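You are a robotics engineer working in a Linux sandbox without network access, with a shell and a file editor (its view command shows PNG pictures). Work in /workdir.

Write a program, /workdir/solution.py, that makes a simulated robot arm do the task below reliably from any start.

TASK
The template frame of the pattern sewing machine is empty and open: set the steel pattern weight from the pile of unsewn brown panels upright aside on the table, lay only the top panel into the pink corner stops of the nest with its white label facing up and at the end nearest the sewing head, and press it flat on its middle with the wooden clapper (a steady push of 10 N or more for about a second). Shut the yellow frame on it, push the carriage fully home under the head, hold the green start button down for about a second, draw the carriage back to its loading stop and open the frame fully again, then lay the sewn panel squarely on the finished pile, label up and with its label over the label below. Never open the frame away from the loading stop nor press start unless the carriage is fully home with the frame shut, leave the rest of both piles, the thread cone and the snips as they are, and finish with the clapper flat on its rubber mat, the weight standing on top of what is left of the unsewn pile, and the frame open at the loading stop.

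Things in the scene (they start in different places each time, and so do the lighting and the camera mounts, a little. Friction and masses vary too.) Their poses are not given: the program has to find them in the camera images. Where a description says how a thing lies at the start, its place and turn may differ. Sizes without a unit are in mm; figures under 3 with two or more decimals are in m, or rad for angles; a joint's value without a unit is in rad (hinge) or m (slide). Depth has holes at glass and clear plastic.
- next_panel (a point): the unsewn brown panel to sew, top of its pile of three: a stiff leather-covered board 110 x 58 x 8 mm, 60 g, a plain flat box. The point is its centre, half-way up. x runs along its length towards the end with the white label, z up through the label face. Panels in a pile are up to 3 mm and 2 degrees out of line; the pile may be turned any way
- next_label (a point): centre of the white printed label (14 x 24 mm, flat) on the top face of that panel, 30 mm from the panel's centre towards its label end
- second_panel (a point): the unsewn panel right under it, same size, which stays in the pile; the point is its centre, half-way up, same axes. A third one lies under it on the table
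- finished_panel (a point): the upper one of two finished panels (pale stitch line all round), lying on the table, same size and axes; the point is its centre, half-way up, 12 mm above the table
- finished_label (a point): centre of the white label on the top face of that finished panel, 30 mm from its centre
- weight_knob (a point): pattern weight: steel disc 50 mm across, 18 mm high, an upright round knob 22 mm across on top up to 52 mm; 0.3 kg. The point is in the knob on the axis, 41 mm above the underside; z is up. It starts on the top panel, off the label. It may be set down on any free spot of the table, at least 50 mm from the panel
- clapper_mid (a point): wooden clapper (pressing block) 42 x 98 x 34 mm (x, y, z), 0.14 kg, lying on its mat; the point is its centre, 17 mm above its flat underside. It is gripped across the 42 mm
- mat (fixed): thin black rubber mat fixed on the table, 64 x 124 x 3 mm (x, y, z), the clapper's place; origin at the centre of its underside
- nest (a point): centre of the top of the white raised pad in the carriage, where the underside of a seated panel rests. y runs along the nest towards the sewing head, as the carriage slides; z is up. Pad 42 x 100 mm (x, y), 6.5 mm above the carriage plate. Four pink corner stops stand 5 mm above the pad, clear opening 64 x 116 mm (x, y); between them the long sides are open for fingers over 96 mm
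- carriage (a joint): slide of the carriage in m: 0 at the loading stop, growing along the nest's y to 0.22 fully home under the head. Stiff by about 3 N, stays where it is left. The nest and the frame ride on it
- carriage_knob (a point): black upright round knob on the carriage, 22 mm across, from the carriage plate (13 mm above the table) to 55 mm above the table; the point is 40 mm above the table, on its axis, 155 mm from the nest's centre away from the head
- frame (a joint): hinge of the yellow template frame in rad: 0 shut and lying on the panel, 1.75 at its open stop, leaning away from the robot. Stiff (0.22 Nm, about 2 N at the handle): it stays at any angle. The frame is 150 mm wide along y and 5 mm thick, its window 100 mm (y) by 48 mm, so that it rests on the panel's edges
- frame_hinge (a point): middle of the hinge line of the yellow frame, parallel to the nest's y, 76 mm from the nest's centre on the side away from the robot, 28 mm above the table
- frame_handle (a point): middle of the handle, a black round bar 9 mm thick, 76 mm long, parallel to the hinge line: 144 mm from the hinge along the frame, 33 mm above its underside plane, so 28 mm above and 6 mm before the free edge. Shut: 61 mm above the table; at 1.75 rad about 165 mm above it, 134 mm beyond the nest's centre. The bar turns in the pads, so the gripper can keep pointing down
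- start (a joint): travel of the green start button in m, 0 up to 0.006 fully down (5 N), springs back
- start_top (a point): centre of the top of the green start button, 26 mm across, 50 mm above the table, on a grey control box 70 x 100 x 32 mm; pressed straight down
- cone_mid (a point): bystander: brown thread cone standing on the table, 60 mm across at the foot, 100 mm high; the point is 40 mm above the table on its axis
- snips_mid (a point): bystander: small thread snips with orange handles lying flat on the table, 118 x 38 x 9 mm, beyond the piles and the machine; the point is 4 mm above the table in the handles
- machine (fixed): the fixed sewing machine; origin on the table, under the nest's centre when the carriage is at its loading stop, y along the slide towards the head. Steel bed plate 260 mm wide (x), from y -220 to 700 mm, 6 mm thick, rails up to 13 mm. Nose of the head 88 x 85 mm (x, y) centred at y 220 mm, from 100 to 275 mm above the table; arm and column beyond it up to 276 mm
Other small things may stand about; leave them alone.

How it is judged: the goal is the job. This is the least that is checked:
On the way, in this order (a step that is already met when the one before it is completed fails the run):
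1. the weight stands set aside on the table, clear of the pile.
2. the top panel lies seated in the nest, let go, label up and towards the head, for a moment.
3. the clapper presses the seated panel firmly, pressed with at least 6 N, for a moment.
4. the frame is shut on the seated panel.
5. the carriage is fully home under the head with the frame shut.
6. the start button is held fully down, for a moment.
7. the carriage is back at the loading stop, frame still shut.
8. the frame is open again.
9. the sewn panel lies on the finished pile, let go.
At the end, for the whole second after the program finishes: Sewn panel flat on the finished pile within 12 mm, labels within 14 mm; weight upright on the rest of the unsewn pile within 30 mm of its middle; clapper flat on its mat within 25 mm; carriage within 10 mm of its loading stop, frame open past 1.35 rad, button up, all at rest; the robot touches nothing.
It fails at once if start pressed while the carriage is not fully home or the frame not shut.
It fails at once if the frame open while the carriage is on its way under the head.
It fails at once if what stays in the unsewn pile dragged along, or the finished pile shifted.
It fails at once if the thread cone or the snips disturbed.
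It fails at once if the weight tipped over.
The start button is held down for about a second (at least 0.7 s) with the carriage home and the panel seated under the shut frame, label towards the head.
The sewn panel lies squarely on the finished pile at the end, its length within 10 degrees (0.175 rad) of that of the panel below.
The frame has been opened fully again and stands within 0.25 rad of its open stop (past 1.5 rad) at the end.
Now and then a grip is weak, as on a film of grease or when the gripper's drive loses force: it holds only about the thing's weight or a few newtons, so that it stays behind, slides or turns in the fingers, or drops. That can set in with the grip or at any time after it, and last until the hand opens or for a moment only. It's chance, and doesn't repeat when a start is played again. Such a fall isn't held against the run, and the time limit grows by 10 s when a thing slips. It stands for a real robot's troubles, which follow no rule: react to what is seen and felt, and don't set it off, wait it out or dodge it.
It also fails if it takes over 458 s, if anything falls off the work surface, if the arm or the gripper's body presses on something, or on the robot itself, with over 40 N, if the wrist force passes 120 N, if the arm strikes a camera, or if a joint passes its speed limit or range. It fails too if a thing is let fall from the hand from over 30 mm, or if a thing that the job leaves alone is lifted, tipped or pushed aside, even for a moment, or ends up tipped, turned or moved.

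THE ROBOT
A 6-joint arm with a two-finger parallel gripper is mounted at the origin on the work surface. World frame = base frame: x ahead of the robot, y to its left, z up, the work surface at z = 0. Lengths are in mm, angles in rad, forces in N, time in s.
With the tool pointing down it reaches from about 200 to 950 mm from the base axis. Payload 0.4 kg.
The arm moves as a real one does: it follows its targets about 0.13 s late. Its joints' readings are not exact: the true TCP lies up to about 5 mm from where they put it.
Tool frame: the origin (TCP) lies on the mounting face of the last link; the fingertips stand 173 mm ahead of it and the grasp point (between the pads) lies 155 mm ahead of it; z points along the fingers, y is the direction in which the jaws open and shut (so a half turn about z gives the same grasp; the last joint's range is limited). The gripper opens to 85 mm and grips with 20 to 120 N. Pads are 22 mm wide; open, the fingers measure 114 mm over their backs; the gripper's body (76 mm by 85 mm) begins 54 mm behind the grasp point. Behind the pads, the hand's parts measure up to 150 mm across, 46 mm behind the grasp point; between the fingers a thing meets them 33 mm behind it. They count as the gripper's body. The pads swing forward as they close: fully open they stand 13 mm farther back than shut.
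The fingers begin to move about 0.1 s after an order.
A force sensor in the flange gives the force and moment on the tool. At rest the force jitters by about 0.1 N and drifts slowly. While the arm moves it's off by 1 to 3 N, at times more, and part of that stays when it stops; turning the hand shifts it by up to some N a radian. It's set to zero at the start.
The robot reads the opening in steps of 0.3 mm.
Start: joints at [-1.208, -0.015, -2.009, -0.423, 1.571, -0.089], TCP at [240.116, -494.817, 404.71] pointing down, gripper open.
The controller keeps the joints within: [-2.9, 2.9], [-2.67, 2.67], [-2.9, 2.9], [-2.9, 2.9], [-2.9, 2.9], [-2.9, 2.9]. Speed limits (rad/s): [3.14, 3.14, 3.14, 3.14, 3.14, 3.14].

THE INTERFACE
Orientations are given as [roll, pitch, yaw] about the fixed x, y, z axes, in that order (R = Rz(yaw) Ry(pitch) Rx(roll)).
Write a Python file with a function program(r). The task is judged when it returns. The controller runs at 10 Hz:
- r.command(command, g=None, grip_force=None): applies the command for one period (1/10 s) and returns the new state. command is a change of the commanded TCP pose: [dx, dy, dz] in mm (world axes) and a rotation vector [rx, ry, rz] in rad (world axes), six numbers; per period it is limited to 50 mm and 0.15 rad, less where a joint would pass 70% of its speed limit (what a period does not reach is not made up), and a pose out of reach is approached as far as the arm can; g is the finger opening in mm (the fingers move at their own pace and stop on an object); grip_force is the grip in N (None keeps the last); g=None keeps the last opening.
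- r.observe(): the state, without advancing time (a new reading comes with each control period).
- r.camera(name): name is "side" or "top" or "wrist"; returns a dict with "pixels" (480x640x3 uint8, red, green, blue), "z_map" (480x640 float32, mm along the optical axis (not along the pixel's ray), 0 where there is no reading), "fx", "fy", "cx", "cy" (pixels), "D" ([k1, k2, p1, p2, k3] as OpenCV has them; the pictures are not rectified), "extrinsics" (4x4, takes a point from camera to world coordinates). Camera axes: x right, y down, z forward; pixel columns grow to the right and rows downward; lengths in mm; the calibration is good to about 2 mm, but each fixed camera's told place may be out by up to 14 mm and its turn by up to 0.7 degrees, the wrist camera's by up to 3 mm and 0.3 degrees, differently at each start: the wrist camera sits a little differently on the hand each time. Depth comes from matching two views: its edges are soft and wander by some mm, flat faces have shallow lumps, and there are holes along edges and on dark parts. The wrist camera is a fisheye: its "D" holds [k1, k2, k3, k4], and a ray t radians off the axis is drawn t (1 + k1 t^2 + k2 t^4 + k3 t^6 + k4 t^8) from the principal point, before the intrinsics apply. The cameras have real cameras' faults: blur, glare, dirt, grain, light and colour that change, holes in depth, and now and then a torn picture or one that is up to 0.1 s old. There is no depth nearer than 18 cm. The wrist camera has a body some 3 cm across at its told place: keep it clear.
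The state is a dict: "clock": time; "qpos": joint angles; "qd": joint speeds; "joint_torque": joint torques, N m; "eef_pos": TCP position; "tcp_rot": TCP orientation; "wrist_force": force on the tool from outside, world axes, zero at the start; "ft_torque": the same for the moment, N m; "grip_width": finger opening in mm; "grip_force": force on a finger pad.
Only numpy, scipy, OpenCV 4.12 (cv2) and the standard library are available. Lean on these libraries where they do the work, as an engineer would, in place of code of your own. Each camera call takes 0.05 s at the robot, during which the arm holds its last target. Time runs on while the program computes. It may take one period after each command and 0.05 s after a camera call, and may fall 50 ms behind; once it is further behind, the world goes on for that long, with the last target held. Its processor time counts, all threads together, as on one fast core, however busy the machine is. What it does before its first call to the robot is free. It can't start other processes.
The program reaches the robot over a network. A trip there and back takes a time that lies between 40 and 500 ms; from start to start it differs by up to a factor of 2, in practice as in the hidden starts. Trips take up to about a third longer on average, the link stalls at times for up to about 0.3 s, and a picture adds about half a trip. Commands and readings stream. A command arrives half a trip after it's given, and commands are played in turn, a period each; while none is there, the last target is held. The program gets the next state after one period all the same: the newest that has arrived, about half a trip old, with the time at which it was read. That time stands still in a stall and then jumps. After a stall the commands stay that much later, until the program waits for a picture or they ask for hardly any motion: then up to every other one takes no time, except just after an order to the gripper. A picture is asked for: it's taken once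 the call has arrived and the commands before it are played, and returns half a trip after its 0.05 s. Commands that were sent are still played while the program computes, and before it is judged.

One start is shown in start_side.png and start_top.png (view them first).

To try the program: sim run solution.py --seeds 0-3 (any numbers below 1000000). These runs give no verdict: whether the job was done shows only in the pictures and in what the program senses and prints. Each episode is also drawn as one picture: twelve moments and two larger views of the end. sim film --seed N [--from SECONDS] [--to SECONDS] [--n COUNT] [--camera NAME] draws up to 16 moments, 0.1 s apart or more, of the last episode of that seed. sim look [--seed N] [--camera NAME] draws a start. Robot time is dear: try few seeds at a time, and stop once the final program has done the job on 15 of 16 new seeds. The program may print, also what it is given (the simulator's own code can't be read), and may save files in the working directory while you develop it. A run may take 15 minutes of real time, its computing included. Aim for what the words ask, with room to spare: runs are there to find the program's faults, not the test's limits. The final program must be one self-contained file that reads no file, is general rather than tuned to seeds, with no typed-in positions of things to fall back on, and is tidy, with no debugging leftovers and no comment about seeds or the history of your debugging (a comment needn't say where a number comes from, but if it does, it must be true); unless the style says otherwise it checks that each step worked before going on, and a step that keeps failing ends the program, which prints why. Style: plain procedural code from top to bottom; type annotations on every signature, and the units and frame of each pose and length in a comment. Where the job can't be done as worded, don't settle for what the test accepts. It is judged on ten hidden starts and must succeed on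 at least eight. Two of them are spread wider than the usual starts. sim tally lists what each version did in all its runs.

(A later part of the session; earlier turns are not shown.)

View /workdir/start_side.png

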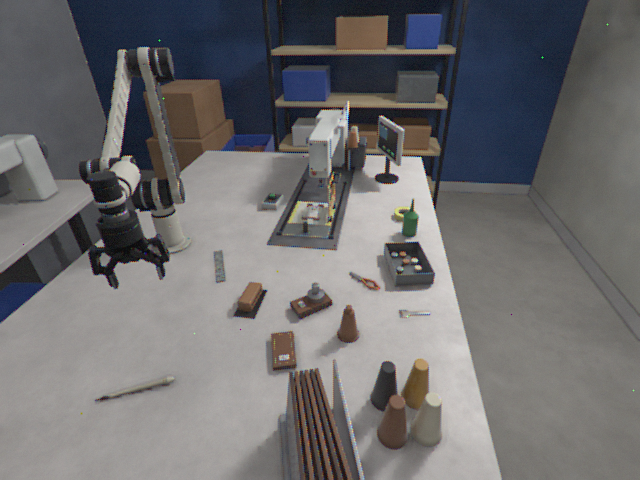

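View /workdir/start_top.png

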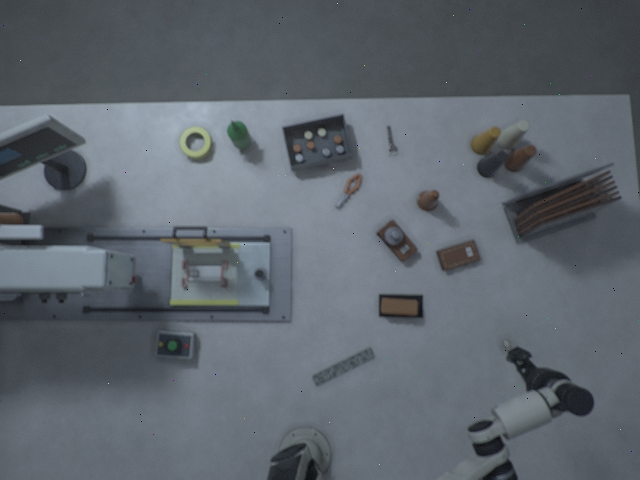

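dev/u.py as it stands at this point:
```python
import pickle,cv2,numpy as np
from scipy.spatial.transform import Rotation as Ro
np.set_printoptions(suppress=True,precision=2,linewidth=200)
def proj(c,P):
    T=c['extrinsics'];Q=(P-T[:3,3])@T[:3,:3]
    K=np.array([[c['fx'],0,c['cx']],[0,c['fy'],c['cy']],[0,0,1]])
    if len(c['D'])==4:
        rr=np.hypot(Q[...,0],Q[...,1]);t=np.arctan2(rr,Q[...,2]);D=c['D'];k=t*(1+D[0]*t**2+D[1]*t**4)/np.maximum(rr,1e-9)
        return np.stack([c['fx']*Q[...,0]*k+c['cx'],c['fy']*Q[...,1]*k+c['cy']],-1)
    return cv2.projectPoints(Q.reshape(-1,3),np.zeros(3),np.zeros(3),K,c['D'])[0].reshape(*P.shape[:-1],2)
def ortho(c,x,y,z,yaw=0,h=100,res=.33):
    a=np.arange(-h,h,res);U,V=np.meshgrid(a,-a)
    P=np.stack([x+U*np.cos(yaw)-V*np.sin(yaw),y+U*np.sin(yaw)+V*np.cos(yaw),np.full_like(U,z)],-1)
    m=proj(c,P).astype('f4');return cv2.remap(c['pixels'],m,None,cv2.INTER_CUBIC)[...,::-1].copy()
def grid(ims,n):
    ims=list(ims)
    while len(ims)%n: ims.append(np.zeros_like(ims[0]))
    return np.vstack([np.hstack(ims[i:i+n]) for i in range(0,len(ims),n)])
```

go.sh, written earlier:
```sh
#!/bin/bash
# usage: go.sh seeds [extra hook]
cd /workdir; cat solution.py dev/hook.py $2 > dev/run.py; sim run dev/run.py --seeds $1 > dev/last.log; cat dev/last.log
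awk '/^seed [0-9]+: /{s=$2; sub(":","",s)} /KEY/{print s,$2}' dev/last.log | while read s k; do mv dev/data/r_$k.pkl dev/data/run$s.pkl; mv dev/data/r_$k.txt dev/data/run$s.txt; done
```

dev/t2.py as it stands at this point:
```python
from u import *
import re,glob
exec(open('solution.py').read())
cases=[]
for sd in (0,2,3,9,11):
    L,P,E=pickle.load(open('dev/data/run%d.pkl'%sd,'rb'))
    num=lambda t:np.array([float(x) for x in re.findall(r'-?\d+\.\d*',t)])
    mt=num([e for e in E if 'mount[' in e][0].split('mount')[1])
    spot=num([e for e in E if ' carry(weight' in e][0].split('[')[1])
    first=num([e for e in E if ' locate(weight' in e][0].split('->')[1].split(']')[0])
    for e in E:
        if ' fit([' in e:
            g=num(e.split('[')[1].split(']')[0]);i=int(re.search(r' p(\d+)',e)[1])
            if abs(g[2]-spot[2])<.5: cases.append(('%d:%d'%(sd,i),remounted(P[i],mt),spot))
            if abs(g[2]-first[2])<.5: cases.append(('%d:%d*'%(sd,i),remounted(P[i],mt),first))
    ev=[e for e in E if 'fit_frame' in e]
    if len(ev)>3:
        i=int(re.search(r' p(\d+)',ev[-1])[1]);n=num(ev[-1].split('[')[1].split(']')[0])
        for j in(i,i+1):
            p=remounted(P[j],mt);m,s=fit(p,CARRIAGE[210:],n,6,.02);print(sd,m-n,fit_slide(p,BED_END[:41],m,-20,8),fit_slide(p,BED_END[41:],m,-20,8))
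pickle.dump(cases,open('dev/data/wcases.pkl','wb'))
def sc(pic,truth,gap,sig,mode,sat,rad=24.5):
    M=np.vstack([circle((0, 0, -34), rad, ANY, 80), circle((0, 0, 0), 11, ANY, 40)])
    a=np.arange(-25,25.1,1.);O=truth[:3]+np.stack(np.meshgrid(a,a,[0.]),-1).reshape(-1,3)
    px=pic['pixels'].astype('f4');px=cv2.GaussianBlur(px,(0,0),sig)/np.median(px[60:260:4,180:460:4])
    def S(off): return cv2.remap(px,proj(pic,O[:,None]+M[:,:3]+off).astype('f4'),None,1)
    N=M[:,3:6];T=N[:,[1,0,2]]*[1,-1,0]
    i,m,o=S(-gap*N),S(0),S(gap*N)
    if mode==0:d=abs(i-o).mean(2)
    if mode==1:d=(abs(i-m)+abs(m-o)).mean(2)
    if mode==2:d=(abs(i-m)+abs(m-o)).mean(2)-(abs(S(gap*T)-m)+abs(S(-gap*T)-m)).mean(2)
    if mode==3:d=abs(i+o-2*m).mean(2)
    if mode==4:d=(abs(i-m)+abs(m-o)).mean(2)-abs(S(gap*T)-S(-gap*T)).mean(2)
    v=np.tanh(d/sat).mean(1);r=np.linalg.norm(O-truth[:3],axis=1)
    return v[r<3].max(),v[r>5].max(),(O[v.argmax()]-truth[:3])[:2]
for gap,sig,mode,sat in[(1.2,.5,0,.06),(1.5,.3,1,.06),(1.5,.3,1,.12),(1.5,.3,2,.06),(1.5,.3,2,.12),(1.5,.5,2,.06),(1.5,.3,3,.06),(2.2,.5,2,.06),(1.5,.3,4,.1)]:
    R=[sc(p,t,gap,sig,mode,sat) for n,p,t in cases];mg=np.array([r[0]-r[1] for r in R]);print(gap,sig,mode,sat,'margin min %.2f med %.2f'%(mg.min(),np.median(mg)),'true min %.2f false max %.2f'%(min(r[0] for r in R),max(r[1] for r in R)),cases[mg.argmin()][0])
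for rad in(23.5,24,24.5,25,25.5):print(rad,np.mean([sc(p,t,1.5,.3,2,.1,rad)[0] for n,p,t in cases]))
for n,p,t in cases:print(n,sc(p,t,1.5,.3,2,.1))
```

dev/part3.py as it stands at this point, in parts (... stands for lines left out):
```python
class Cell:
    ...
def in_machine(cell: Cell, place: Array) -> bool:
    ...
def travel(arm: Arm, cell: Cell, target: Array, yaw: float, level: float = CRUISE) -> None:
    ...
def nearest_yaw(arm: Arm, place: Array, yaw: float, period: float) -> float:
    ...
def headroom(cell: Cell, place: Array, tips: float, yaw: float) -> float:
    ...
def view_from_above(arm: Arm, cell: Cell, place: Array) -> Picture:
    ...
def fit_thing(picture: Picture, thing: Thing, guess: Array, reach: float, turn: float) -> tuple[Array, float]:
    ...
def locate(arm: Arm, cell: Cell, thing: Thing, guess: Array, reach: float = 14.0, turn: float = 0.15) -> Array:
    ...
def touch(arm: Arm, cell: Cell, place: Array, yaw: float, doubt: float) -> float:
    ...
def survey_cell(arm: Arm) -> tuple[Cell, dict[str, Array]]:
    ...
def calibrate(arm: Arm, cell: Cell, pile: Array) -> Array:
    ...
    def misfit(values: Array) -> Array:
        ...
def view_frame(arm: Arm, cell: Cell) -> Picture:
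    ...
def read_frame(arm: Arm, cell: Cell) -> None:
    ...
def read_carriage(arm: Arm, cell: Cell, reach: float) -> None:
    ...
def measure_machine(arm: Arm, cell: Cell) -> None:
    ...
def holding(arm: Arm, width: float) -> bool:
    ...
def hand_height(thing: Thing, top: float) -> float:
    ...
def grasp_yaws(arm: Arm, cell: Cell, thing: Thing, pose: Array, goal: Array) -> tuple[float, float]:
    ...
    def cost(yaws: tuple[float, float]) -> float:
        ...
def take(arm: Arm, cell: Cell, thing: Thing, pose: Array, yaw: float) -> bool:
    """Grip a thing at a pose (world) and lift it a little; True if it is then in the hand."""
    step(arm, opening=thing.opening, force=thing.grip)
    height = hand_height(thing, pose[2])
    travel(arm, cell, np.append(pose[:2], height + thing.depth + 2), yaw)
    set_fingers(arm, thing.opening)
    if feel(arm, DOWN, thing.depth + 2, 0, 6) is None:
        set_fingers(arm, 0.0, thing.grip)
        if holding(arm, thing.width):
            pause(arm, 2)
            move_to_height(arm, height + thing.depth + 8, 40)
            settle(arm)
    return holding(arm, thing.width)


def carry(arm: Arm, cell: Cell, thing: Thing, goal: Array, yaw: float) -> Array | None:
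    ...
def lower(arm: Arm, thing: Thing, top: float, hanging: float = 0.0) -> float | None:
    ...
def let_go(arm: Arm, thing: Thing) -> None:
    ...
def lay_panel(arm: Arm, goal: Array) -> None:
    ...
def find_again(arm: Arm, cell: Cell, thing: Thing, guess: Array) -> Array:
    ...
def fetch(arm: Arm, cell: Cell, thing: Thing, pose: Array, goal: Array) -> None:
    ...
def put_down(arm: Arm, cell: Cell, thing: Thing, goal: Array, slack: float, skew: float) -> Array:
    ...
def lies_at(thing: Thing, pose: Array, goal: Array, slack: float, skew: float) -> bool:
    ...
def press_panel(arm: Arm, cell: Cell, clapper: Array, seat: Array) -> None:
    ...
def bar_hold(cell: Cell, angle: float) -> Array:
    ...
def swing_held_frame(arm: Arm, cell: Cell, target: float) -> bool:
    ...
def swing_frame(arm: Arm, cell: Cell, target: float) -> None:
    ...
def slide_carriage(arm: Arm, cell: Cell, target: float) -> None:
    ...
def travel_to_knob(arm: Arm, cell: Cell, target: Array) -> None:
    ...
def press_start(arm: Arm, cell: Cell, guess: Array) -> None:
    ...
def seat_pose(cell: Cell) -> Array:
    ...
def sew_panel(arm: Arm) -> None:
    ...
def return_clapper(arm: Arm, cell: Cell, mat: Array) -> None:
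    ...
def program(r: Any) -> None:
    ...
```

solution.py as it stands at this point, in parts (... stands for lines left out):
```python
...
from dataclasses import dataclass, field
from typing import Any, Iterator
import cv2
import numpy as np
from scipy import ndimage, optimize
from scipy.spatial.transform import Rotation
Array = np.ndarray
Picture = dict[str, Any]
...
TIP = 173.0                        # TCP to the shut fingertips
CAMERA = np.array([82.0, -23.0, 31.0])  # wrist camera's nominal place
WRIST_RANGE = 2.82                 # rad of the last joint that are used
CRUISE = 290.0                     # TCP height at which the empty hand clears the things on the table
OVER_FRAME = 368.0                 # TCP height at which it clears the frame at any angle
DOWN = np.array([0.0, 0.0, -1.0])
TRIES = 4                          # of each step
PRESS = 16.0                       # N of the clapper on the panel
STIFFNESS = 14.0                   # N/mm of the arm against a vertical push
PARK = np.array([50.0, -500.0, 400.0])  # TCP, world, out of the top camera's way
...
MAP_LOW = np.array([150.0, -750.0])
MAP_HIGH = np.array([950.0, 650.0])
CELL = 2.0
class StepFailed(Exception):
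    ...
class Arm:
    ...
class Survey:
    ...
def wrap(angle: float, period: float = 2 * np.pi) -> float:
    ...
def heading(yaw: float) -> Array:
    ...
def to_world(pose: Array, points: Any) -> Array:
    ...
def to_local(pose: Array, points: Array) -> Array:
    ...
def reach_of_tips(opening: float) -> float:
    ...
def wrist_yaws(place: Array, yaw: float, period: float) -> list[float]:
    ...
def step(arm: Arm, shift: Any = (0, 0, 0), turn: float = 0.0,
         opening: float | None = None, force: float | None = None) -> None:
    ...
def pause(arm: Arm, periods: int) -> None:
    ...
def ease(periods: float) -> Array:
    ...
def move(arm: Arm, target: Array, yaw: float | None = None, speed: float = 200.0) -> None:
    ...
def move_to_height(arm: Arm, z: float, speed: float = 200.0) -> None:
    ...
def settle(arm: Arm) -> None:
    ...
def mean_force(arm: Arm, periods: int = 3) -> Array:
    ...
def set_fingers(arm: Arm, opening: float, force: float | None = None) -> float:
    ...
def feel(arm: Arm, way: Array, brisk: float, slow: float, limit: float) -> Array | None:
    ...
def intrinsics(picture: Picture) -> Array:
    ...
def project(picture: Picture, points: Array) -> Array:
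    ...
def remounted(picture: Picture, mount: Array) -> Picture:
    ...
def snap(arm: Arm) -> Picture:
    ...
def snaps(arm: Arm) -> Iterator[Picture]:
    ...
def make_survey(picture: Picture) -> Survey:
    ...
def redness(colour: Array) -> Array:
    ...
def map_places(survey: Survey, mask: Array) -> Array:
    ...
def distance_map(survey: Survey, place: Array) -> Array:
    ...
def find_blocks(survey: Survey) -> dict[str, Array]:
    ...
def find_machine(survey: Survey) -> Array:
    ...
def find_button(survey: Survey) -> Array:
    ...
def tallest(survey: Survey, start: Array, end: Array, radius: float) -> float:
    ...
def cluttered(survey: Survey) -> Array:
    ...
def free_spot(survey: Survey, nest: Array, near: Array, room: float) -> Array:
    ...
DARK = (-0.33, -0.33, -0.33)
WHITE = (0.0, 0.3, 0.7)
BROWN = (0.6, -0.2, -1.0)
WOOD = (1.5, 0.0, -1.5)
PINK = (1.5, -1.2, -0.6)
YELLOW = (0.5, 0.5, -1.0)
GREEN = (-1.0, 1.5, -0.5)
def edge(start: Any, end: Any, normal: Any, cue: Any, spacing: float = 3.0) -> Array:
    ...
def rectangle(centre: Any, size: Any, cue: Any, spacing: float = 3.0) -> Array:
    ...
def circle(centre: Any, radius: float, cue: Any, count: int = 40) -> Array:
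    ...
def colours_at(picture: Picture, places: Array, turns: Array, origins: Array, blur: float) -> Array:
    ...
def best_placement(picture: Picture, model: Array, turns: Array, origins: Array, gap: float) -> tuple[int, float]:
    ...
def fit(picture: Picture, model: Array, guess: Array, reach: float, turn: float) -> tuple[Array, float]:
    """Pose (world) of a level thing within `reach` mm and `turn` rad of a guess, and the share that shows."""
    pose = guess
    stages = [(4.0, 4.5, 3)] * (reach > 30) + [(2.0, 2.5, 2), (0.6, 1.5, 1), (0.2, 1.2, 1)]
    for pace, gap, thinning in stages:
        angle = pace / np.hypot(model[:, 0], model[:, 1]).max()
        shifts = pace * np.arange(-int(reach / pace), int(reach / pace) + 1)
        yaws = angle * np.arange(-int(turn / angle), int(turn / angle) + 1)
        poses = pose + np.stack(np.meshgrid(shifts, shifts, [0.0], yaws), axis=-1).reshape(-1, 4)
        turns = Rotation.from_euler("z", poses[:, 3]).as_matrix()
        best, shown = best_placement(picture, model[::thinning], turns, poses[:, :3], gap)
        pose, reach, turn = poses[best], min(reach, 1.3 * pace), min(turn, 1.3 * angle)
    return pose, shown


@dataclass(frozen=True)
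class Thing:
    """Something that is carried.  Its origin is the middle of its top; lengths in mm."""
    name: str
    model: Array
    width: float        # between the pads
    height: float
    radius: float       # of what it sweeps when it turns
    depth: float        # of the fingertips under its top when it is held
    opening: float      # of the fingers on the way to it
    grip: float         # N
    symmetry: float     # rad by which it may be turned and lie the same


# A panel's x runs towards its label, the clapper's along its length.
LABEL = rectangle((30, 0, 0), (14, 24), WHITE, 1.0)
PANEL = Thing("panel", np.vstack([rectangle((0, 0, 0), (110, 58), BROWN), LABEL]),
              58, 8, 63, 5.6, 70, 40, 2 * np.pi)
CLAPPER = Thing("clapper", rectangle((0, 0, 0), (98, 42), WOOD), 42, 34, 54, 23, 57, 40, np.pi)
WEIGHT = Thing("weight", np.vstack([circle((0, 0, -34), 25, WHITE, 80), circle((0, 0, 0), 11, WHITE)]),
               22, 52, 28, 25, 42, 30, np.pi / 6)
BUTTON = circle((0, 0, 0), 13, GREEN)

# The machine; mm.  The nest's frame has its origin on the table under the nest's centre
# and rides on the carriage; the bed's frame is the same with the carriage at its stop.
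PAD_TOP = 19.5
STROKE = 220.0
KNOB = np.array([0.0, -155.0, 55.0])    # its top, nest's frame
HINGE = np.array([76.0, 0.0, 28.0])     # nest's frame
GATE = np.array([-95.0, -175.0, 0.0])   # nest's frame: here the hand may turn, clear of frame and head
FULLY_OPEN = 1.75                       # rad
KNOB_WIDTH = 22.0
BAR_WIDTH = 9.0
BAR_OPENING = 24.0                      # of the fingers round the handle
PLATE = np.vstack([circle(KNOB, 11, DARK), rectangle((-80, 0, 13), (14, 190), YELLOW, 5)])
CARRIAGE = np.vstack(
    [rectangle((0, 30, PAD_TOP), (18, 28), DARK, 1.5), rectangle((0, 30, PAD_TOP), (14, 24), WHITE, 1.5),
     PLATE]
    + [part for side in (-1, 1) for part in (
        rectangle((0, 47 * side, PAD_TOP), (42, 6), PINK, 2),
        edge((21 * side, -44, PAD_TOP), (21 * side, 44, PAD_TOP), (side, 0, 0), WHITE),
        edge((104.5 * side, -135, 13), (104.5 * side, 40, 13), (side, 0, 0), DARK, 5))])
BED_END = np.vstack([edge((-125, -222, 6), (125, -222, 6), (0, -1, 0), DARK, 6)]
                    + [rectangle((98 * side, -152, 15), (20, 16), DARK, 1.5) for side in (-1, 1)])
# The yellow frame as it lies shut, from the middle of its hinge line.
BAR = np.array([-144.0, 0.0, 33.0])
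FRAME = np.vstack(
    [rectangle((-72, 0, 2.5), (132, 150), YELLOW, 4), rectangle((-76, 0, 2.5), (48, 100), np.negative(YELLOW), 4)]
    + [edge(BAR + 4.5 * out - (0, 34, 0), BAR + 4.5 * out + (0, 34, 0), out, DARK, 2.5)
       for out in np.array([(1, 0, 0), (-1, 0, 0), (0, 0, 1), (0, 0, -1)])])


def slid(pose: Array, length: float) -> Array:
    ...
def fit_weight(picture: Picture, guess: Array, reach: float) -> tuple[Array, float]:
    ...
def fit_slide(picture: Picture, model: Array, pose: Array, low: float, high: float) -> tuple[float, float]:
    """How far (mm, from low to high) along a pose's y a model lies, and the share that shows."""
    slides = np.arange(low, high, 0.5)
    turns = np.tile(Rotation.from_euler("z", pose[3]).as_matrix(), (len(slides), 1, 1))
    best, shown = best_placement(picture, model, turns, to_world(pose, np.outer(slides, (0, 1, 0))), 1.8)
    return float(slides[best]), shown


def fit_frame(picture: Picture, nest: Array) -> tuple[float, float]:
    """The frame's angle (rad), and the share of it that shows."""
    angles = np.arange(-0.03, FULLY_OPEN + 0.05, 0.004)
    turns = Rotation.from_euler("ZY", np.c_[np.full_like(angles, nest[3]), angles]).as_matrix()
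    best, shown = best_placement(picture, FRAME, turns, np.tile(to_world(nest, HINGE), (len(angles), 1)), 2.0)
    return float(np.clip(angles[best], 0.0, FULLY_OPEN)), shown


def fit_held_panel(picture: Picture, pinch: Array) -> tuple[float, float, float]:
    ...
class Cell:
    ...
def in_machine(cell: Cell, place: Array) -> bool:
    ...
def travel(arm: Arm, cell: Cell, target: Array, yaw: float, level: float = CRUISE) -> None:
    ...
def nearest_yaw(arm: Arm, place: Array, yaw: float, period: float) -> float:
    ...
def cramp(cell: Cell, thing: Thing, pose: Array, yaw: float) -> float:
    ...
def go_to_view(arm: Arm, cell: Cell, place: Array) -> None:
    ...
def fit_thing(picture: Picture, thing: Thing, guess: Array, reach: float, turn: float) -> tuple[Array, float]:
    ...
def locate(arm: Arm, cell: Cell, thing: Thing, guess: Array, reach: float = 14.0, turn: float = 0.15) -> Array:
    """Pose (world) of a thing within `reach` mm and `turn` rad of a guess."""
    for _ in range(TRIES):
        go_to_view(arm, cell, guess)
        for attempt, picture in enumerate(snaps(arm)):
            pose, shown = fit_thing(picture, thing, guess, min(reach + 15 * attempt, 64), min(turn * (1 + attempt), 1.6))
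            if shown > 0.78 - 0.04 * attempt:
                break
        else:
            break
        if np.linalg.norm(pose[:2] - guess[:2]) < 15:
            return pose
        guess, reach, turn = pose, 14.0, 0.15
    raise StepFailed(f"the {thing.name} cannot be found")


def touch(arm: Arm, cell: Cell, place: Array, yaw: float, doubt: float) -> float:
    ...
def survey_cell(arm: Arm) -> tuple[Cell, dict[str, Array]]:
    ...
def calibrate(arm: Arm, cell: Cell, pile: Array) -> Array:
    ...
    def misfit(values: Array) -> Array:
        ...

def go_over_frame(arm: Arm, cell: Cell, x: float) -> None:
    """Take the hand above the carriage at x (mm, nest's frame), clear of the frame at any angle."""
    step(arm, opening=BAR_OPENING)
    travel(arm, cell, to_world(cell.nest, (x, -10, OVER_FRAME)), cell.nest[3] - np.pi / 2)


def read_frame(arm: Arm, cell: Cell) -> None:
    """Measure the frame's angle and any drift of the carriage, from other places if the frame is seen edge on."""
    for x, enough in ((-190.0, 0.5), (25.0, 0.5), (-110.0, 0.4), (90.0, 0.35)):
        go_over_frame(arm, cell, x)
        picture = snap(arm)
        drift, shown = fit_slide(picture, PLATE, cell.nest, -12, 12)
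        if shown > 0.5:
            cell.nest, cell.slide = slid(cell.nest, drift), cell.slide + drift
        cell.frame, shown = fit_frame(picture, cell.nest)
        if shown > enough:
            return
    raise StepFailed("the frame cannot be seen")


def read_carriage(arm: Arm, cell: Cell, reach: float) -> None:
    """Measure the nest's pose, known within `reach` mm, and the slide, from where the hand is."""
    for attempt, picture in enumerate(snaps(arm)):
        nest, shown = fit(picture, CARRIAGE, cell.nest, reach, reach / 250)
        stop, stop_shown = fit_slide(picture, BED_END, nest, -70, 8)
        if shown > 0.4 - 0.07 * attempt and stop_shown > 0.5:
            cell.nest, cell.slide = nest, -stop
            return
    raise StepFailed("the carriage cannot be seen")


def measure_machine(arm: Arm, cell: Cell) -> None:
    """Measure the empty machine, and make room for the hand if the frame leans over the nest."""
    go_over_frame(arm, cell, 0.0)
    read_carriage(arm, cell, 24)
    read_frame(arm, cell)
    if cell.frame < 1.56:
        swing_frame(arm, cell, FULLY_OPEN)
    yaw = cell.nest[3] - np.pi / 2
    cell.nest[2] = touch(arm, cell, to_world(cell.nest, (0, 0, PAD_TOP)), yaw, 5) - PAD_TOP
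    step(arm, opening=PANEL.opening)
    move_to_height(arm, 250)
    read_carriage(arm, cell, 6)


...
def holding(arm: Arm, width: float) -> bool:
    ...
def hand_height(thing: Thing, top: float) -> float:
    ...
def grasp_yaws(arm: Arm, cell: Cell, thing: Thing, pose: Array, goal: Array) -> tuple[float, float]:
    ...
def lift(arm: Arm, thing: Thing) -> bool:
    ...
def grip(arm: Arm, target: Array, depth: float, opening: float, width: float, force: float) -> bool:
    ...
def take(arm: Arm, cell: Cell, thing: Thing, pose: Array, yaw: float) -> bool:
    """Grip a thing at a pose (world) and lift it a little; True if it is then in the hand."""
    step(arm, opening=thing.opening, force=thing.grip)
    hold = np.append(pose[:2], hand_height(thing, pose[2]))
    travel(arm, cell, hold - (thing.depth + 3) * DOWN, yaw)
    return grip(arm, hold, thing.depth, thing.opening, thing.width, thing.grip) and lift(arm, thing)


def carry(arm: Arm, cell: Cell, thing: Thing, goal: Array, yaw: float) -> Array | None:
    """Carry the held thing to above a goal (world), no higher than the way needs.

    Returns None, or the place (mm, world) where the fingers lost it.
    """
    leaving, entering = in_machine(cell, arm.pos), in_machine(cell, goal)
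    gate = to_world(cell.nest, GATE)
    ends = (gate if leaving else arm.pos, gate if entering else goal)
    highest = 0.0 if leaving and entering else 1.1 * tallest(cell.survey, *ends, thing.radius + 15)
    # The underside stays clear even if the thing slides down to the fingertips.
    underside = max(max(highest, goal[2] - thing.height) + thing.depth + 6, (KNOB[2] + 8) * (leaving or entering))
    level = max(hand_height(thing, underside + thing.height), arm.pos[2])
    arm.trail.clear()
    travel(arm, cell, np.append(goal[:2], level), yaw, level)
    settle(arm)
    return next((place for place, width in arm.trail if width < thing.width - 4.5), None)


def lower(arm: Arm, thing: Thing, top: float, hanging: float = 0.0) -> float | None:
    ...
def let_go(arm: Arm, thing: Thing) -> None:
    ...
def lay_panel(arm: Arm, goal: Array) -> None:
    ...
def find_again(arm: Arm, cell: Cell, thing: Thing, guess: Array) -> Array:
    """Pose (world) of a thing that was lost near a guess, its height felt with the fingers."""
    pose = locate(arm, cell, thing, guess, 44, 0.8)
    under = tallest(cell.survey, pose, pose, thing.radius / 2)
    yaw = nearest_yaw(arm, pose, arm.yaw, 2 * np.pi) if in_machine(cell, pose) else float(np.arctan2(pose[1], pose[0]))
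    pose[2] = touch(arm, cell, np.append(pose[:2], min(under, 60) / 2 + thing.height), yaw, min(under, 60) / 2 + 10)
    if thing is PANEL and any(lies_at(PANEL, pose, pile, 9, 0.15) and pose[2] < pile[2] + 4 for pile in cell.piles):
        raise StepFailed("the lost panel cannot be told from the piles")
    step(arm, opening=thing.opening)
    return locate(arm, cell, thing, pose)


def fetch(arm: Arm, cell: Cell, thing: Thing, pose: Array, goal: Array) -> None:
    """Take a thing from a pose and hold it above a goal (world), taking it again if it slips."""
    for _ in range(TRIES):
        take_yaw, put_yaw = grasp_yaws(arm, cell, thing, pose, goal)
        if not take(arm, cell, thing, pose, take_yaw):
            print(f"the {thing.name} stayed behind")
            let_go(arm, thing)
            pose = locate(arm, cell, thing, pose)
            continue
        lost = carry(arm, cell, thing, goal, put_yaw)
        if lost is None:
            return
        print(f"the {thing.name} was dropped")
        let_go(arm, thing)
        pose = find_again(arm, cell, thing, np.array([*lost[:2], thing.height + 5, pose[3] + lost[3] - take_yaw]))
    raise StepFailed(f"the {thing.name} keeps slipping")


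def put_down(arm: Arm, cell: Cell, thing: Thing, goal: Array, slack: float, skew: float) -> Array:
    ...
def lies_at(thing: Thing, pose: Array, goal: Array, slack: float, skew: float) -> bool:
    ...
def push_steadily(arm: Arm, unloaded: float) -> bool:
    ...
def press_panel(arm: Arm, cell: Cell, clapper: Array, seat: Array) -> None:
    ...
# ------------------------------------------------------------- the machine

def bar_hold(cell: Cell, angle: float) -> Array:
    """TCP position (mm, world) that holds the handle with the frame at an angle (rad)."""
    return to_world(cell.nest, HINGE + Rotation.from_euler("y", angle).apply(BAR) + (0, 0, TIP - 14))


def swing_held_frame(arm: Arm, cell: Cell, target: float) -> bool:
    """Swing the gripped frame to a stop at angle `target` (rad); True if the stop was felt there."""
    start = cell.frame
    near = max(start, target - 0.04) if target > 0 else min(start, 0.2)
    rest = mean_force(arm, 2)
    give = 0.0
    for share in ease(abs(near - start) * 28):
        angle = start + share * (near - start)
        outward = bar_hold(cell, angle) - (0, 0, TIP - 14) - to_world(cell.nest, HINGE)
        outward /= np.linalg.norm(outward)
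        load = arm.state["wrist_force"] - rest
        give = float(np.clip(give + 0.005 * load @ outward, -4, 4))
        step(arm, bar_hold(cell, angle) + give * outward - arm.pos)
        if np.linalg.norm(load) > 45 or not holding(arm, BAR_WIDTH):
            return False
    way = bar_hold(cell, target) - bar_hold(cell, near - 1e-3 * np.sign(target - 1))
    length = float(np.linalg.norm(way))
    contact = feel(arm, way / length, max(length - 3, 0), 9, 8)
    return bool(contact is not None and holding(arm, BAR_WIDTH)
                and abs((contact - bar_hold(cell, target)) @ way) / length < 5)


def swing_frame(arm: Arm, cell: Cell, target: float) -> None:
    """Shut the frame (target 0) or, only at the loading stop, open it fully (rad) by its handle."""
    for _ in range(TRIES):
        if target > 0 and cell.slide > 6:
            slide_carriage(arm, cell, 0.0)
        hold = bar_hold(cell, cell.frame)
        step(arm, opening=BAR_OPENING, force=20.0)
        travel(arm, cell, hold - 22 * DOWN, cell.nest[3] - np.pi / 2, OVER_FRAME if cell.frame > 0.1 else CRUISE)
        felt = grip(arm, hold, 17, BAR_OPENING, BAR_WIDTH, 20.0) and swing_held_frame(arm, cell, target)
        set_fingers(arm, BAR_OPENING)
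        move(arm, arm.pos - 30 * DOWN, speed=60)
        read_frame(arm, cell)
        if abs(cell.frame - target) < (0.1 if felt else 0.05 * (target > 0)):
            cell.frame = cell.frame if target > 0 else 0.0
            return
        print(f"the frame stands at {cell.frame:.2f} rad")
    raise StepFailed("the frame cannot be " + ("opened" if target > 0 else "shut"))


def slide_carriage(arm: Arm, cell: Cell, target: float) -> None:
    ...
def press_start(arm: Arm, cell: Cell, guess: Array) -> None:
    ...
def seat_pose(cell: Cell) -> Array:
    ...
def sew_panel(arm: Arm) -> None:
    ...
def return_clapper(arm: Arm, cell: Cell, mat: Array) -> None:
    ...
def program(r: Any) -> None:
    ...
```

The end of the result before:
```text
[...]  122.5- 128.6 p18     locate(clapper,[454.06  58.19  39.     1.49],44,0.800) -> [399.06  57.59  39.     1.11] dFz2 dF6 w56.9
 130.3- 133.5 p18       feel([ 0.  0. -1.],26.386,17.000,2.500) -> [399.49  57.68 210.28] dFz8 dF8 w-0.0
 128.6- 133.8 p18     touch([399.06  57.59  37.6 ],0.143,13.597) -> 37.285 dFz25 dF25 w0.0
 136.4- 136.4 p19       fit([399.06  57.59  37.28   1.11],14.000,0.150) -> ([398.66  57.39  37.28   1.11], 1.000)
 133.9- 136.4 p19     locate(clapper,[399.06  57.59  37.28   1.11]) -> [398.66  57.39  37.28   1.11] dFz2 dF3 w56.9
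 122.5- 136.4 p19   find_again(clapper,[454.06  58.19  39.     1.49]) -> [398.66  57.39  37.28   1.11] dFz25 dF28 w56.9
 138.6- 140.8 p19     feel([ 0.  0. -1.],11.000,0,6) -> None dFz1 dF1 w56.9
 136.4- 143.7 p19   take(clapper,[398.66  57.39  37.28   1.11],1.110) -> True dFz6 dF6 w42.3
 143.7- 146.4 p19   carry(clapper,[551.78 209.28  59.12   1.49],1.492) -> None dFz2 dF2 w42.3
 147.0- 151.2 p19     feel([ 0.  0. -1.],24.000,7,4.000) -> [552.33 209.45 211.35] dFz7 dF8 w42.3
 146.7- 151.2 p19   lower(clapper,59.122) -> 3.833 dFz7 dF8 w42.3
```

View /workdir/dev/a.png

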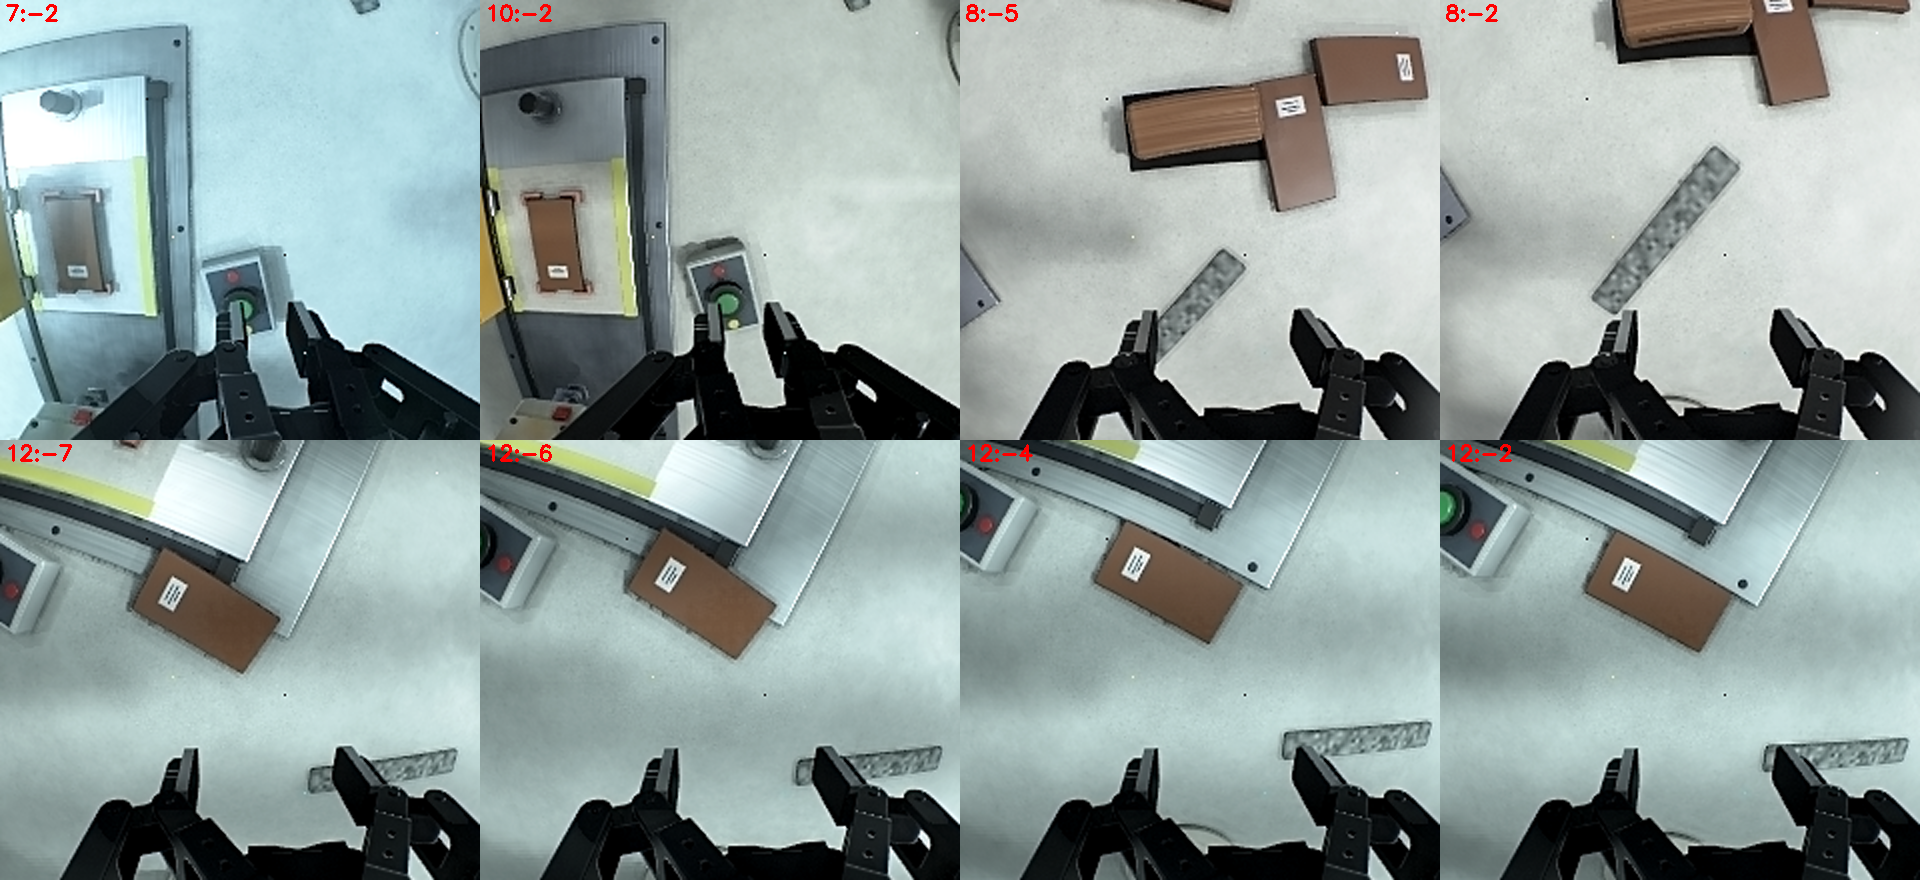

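```bash
cd /workdir; cat > dev/t4.py <<'E'
from u import *
import re
exec(open('solution.py').read())
num=lambda t:np.array([float(x) for x in re.findall(r'-?\d+\.\d*',t)])
C=[]
for sd in (0,2,3,5,6,7,8,9,10,11):
    L,P,E=pickle.load(open('dev/data/run%d.pkl'%sd,'rb'))
    mt=num([e for e in E if 'mount[' in e][0].split('mount')[1]);ang=None
    for e in E:
        if 'swing_held_frame' in e and 'True' in e: ang=num(e.split('(')[1])[0]
        if 'fit_frame' in e and ang is not None:
            i=int(re.search(r' p(\d+)',e)[1]);n=num(e.split('[')[1].split(']')[0]);p=remounted(P[i],mt)
            n,_=fit(p,CARRIAGE[ 110:],n,5,.02);C.append((sd,ang,p,n));ang=None
pickle.dump(C,open('dev/data/fcases.pkl','wb'))
ims=[]
for sd,a,p,n in C:
    cx=to_local(n,p['extrinsics'][:3,3])[0];print(sd,a,round(cx),fit_frame(p,n))
    if cx<-100 or (sd in(2,3)):
        R=Rotation.from_euler('ZY',[n[3],a]).as_matrix();U,V=np.meshgrid(np.arange(-170,20,.33),np.arange(-95,95,.33))
        w=0 if cx<-100 or a>1 else 5
        im=cv2.remap(p['pixels'],proj(p,np.dstack([U,V,U*0+w])@R.T+to_world(n,HINGE)).astype('f4'),None,2)[...,::-1].copy()
        for q in FRAME[:,:2]: cv2.circle(im,(int((q[0]+170)/.33),int((q[1]+95)/.33)),1,(0,0,255),-1)
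        ims.append(im)
cv2.imwrite('dev/a.png',grid(ims[:6],3))
E
python3 dev/t4.py
```

View /workdir/dev/a.png

```text
0 0.0 50 (0.0, 0.5838509316770186)
0 1.75 49 (1.746, 0.6894409937888198)
2 0.0 51 (0.0, 0.65527950310559)
2 1.75 50 (1.75, 0.7515527950310559)
3 0.0 50 (0.0, 0.7142857142857143)
3 1.75 49 (1.75, 0.6645962732919255)
5 1.75 50 (1.75, 0.860248447204969)
5 0.0 51 (0.0, 0.7701863354037267)
5 1.75 50 (1.75, 0.8695652173913043)
6 1.75 50 (1.75, 0.8788819875776398)
6 0.0 50 (0.0, 0.8229813664596274)
6 1.75 50 (1.75, 0.8881987577639752)
7 1.75 -164 (1.682, 0.8881987577639752)
8 1.75 -165 (1.686, 1.0)
9 1.75 50 (1.75, 0.7701863354037267)
9 0.0 51 (0.0, 0.7732919254658385)
9 1.75 51 (1.75, 0.7701863354037267)
10 1.75 -167 (1.666, 0.984472049689441)
11 0.0 51 (0.0, 0.6459627329192547)
11 1.75 51 (1.75, 0.8198757763975155)
```

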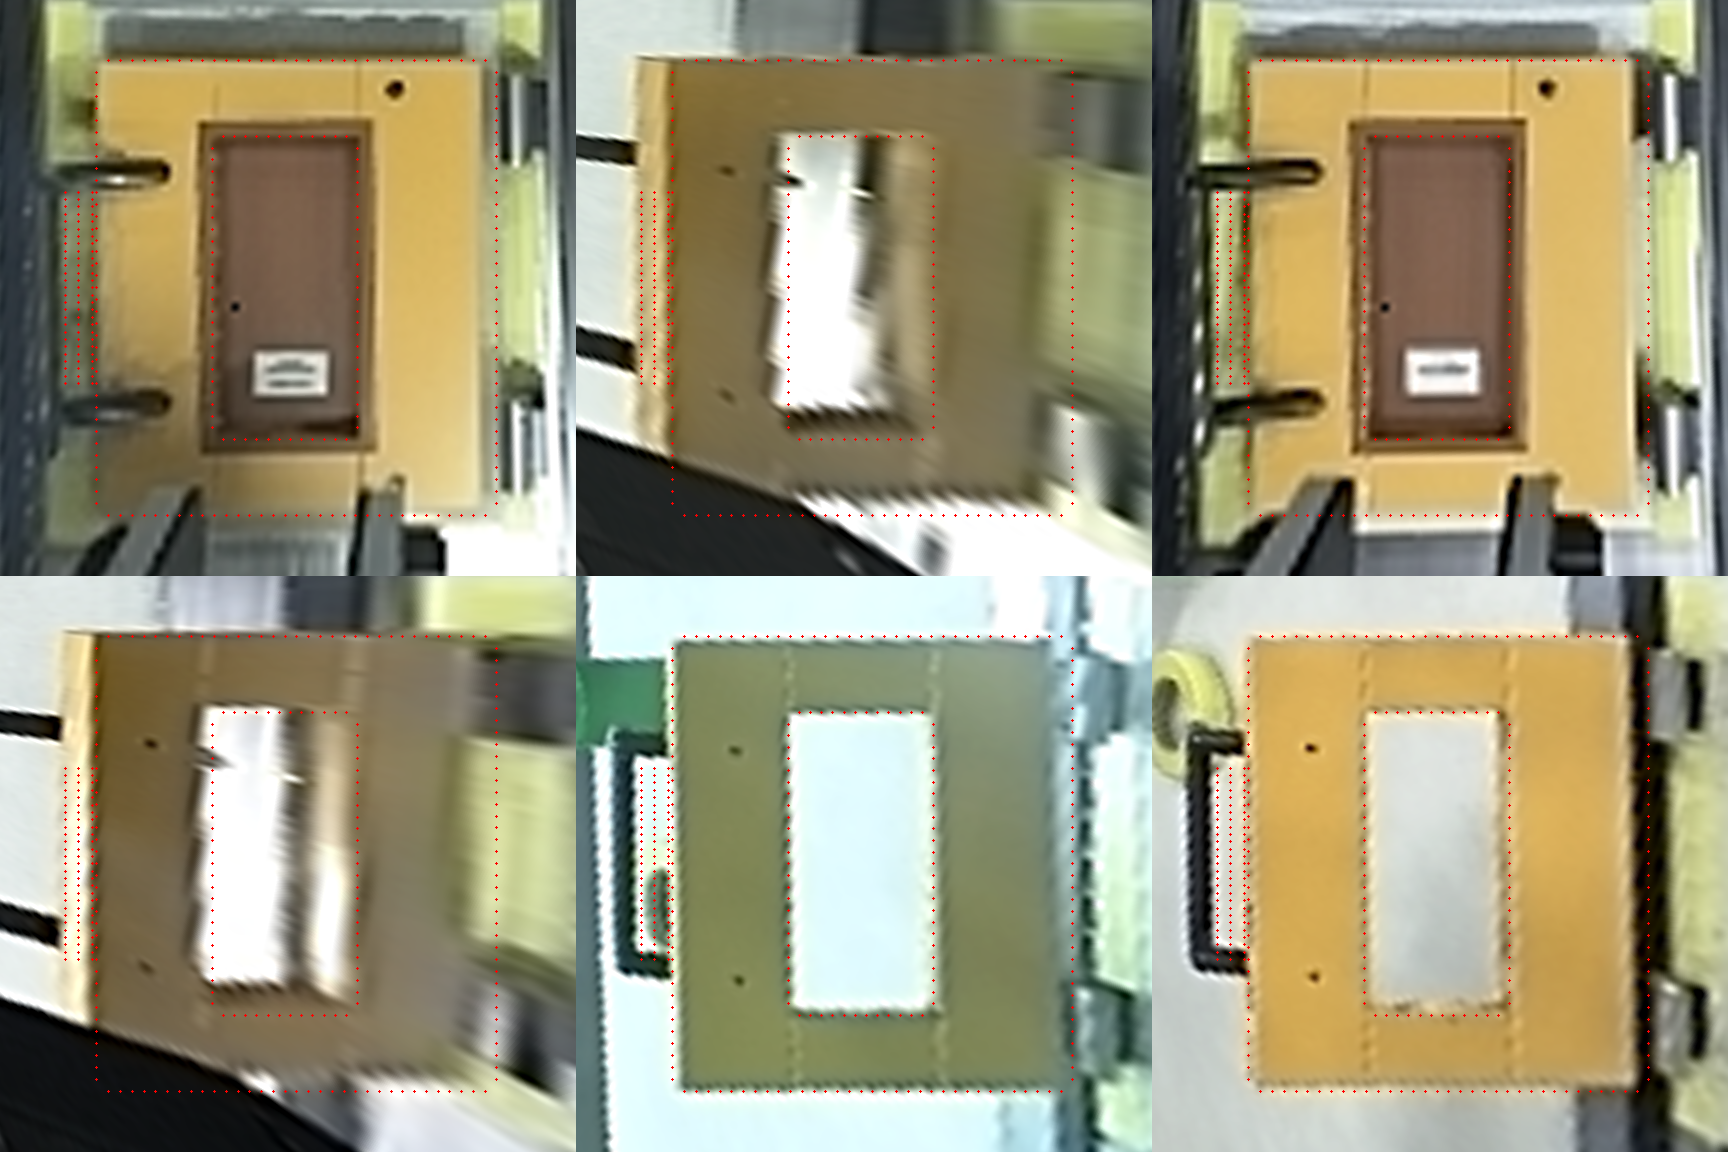

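```bash
cd /workdir; python3 - <<'E'
exec(open('dev/ed.py').read())
rep("rectangle((-72, 0, 2.5), (132, 150), YELLOW, 4)","rectangle((-74.5, 0, 2.5), (127, 150), YELLOW, 4)")
rep('''def fit_frame(picture: Picture, nest: Array) -> tuple[float, float]:
    """The frame's angle (rad), and the share of it that shows."""
    angles = np.arange(-0.03, FULLY_OPEN + 0.05, 0.004)''','''def fit_frame(picture: Picture, nest: Array, low: float, high: float) -> tuple[float, float]:
    """The frame's angle (rad, from low to high), and the share of it that shows."""
    angles = np.arange(low - 0.03, high + 0.03, 0.004)''')
body("def read_frame(","def read_carriage(",'''def view_frame(arm: Arm, cell: Cell, x: float, low: float, high: float) -> float:
    """Measure the carriage's drift and the frame's angle (rad, low to high) from x (mm, nest's frame).

    Returns the share of the frame that shows.
    """
    go_over_frame(arm, cell, x)
    picture = snap(arm)
    drift, shown = fit_slide(picture, PLATE, cell.nest, -12, 12)
    if shown > 0.5:
        cell.nest, cell.slide = slid(cell.nest, drift), cell.slide + drift
    cell.frame, shown = fit_frame(picture, cell.nest, low, high)
    return shown


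def read_frame(arm: Arm, cell: Cell, likely_open: bool) -> None:
    """Measure the frame's angle.

    Seen from above it is exact when open but may be edge on; seen from the
    robot's side it is exact when shut and plain, but rough, when open.
    """
    if likely_open and view_frame(arm, cell, 25, 0, FULLY_OPEN) > 0.55 and cell.frame > 1:
        return
    for side in (-190, -150, -220):
        if view_frame(arm, cell, side, 0, FULLY_OPEN) < 0.5:
            if view_frame(arm, cell, 25, 0, FULLY_OPEN) > 0.5:
                return
        elif cell.frame < 1 or view_frame(arm, cell, 25, cell.frame - 0.03, min(cell.frame + 0.12, FULLY_OPEN)) > 0.1:
            return
    raise StepFailed("the frame cannot be seen")


''')
rep('''    go_over_frame(arm, cell, 0.0)
    read_carriage(arm, cell, 24)
    read_frame(arm, cell)''','''    go_over_frame(arm, cell, 25)
    read_carriage(arm, cell, 24)
    read_frame(arm, cell, True)''')
rep("speed=60)\n        read_frame(arm, cell)","speed=60)\n        read_frame(arm, cell, felt == (target > 0))")
rep("    read_frame(arm, cell)\n    swing_frame(arm, cell, 0.0)","    if view_frame(arm, cell, 25, cell.frame - 0.05, cell.frame + 0.05) < 0.3:\n        read_frame(arm, cell, False)\n    swing_frame(arm, cell, 0.0)")
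rep('''    return next((place for place, width in arm.trail if width < thing.width - 4.5), None)''','''    if holding(arm, thing.width):
        return None
    return next((place for place, width in arm.trail if abs(width - held) > 1), arm.trail[0][0])''')
rep("    arm.trail.clear()\n",'    held = arm.state["grip_width"]\n    arm.trail.clear()\n')
rep('''    travel(arm, cell, hold - (thing.depth + 3) * DOWN, yaw)
''','''    fingers = to_world(np.append(pose[:3], yaw), [(0, side * (thing.opening / 2 + 7), 0) for side in (-1, 1)])
    beside = max(tallest(cell.survey, finger, finger, 12) for finger in fingers) - pose[2]
    travel(arm, cell, hold - (thing.depth + 3 + np.clip(beside, 0, 50)) * DOWN, yaw)
''')
rep('''            pose = locate(arm, cell, thing, pose)
            continue
''','''            before, pose = pose, locate(arm, cell, thing, pose)
            if not lies_at(thing, pose, before, 5, np.pi):
                pose = find_again(arm, cell, thing, pose)
            continue
''')
rep("pose = locate(arm, cell, thing, guess, 44, 0.8)","pose = locate(arm, cell, thing, guess, 48, 0.8)")
rep("min(reach + 15 * attempt, 64)","min(reach + 15 * attempt, 80)")
save()
E
cat > dev/t5.py <<'E'
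from u import *
import re
exec(open('solution.py').read())
num=lambda t:np.array([float(x) for x in re.findall(r'-?\d+\.\d*',t)])
for sd in (5,6,7,8,10,12):
    L,P,E=pickle.load(open('dev/data/run%d.pkl'%sd,'rb'))
    mt=num([e for e in E if 'mount[' in e][0].split('mount')[1])
    e=[e for e in E if 'fit_frame' in e][0];i=int(re.search(r' p(\d+)',e)[1]);n=num(e.split('[')[1].split(']')[0])
    t,sd_=(i,i+1) if sd<7 else (i-1,i)
    r=fit_frame(remounted(P[sd_],mt),n,0,1.75);print(sd,r,fit_frame(remounted(P[t],mt),n,r[0]-.03,min(r[0]+.12,1.75)),to_local(n,P[t]['extrinsics'][:3,3]))
    print('  grip at',[l[0]['eef_pos'] for l in L if 'swing_held_frame' in l[4]][:1],n)
E
python3 dev/t5.py; sed -i 's/_BY={.*/_BY={65386:[(2,30)],71023:[(4,16),(6,14)],48983:[(2,36),(6,8)]}/' dev/fault.py; time dev/go.sh 7,8,10,12 dev/fault.py
```

```text
5 (1.47, 0.89937106918239) (1.49, 0.23270440251572327) [ 48.54 -91.87 337.36]
  grip at [array([632.54, 293.47, 331.33])] [539.5  325.92  -2.45  -0.05]
6 (1.458, 0.8867924528301887) (1.474, 0.279874213836478) [ 47.83 -92.59 337.43]
  grip at [array([599.94, 257.1 , 331.5 ])] [507.77 272.8   -2.42  -0.02]
7 (1.506, 0.9088050314465409) (1.542, 0.44339622641509435) [ 23.42 -83.22 337.33]
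  grip at [array([628.86, 199.74, 330.92])] [530.51 230.26  -2.41  -0.06]
8 (1.526, 0.9968553459119497) (1.582, 0.5188679245283019) [ 30.07 -84.53 337.29]
  grip at [array([545.19, 274.  , 330.5 ])] [442.02 275.3   -2.46   0.05]
10 (1.49, 1.0) (1.53, 0.5408805031446541) [ 28.98 -84.32 337.49]
  grip at [array([647.38, 196.6 , 331.25])] [550.11 203.79  -2.37  -0.07]
12 (1.638, 0.9779874213836478) (1.686, 0.7641509433962265) [ 30.58 -82.47 337.32]
  grip at [] [456.09 277.93  -2.51  -0.07]
seed 7: ran (306.67 s, 1.27 s of it while the program computed)
  peaks (forces smoothed over 0.04 s; joint_speed as a share of its limit): {'wrist_N': 31.29, 'joint_speed': 0.58}
  printed:
    weight set aside
    panel seated
    panel pressed
    panel sewn
    panel on the finished pile
    the weight stayed behind
    weight back on the pile
    KEY 24241
seed 8: ran (289.05 s, 1.34 s of it while the program computed)
  peaks (forces smoothed over 0.04 s; joint_speed as a share of its limit): {'wrist_N': 31.31, 'joint_speed': 0.54}
  printed:
    weight set aside
    INJECT 2 87.075 [ 364.45993206 -165.98926347  234.67776631]
    the panel was dropped
    panel seated
    panel pressed
    panel sewn
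    panel on the finished pile
    weight back on the pile
    KEY 65386
seed 10: ran (348.82 s, 1.54 s of it while the program computed)
  peaks (forces smoothed over 0.04 s; joint_speed as a share of its limit): {'wrist_N': 38.37, 'joint_speed': 0.56}
  printed:
    weight set aside
    panel seated
    INJECT 4 134.2583 [488.25934214 107.39076982 257.73084998]
    the clapper was dropped
    panel pressed
    panel sewn
    INJECT 6 266.2 [525.97795156 161.72190964 240.41777123]
    the panel was dropped
    the panel stayed behind
    panel on the finished pile
    weight back on the pile
    KEY 71023
seed 12: ran (362.82 s, 2.39 s of it while the program computed)
  peaks (forces smoothed over 0.04 s; joint_speed as a share of its limit): {'wrist_N': 45.81, 'joint_speed': 0.62}
  printed:
    the weight stayed behind
    weight set aside
    INJECT 2 95.7667 [371.8545674   87.63452876 235.63006918]
    the panel was dropped
    the panel stayed behind
    panel seated
    panel pressed
    panel sewn
    INJECT 6 299.35 [455.68097768 263.20519335 207.61129515]
    the panel was dropped
    panel on the finished pile
    weight back on the pile
    KEY 48983
seed 7 drawn, picture: /workdir/pics/film_43_7.png
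seed 8 drawn, picture: /workdir/pics/film_43_8.png
seed 10 drawn, picture: /workdir/pics/film_43_10.png
seed 12 drawn, picture: /workdir/pics/film_43_12.png
4 run

real	7m58.123s
user	0m0.050s
sys	0m0.032s
```

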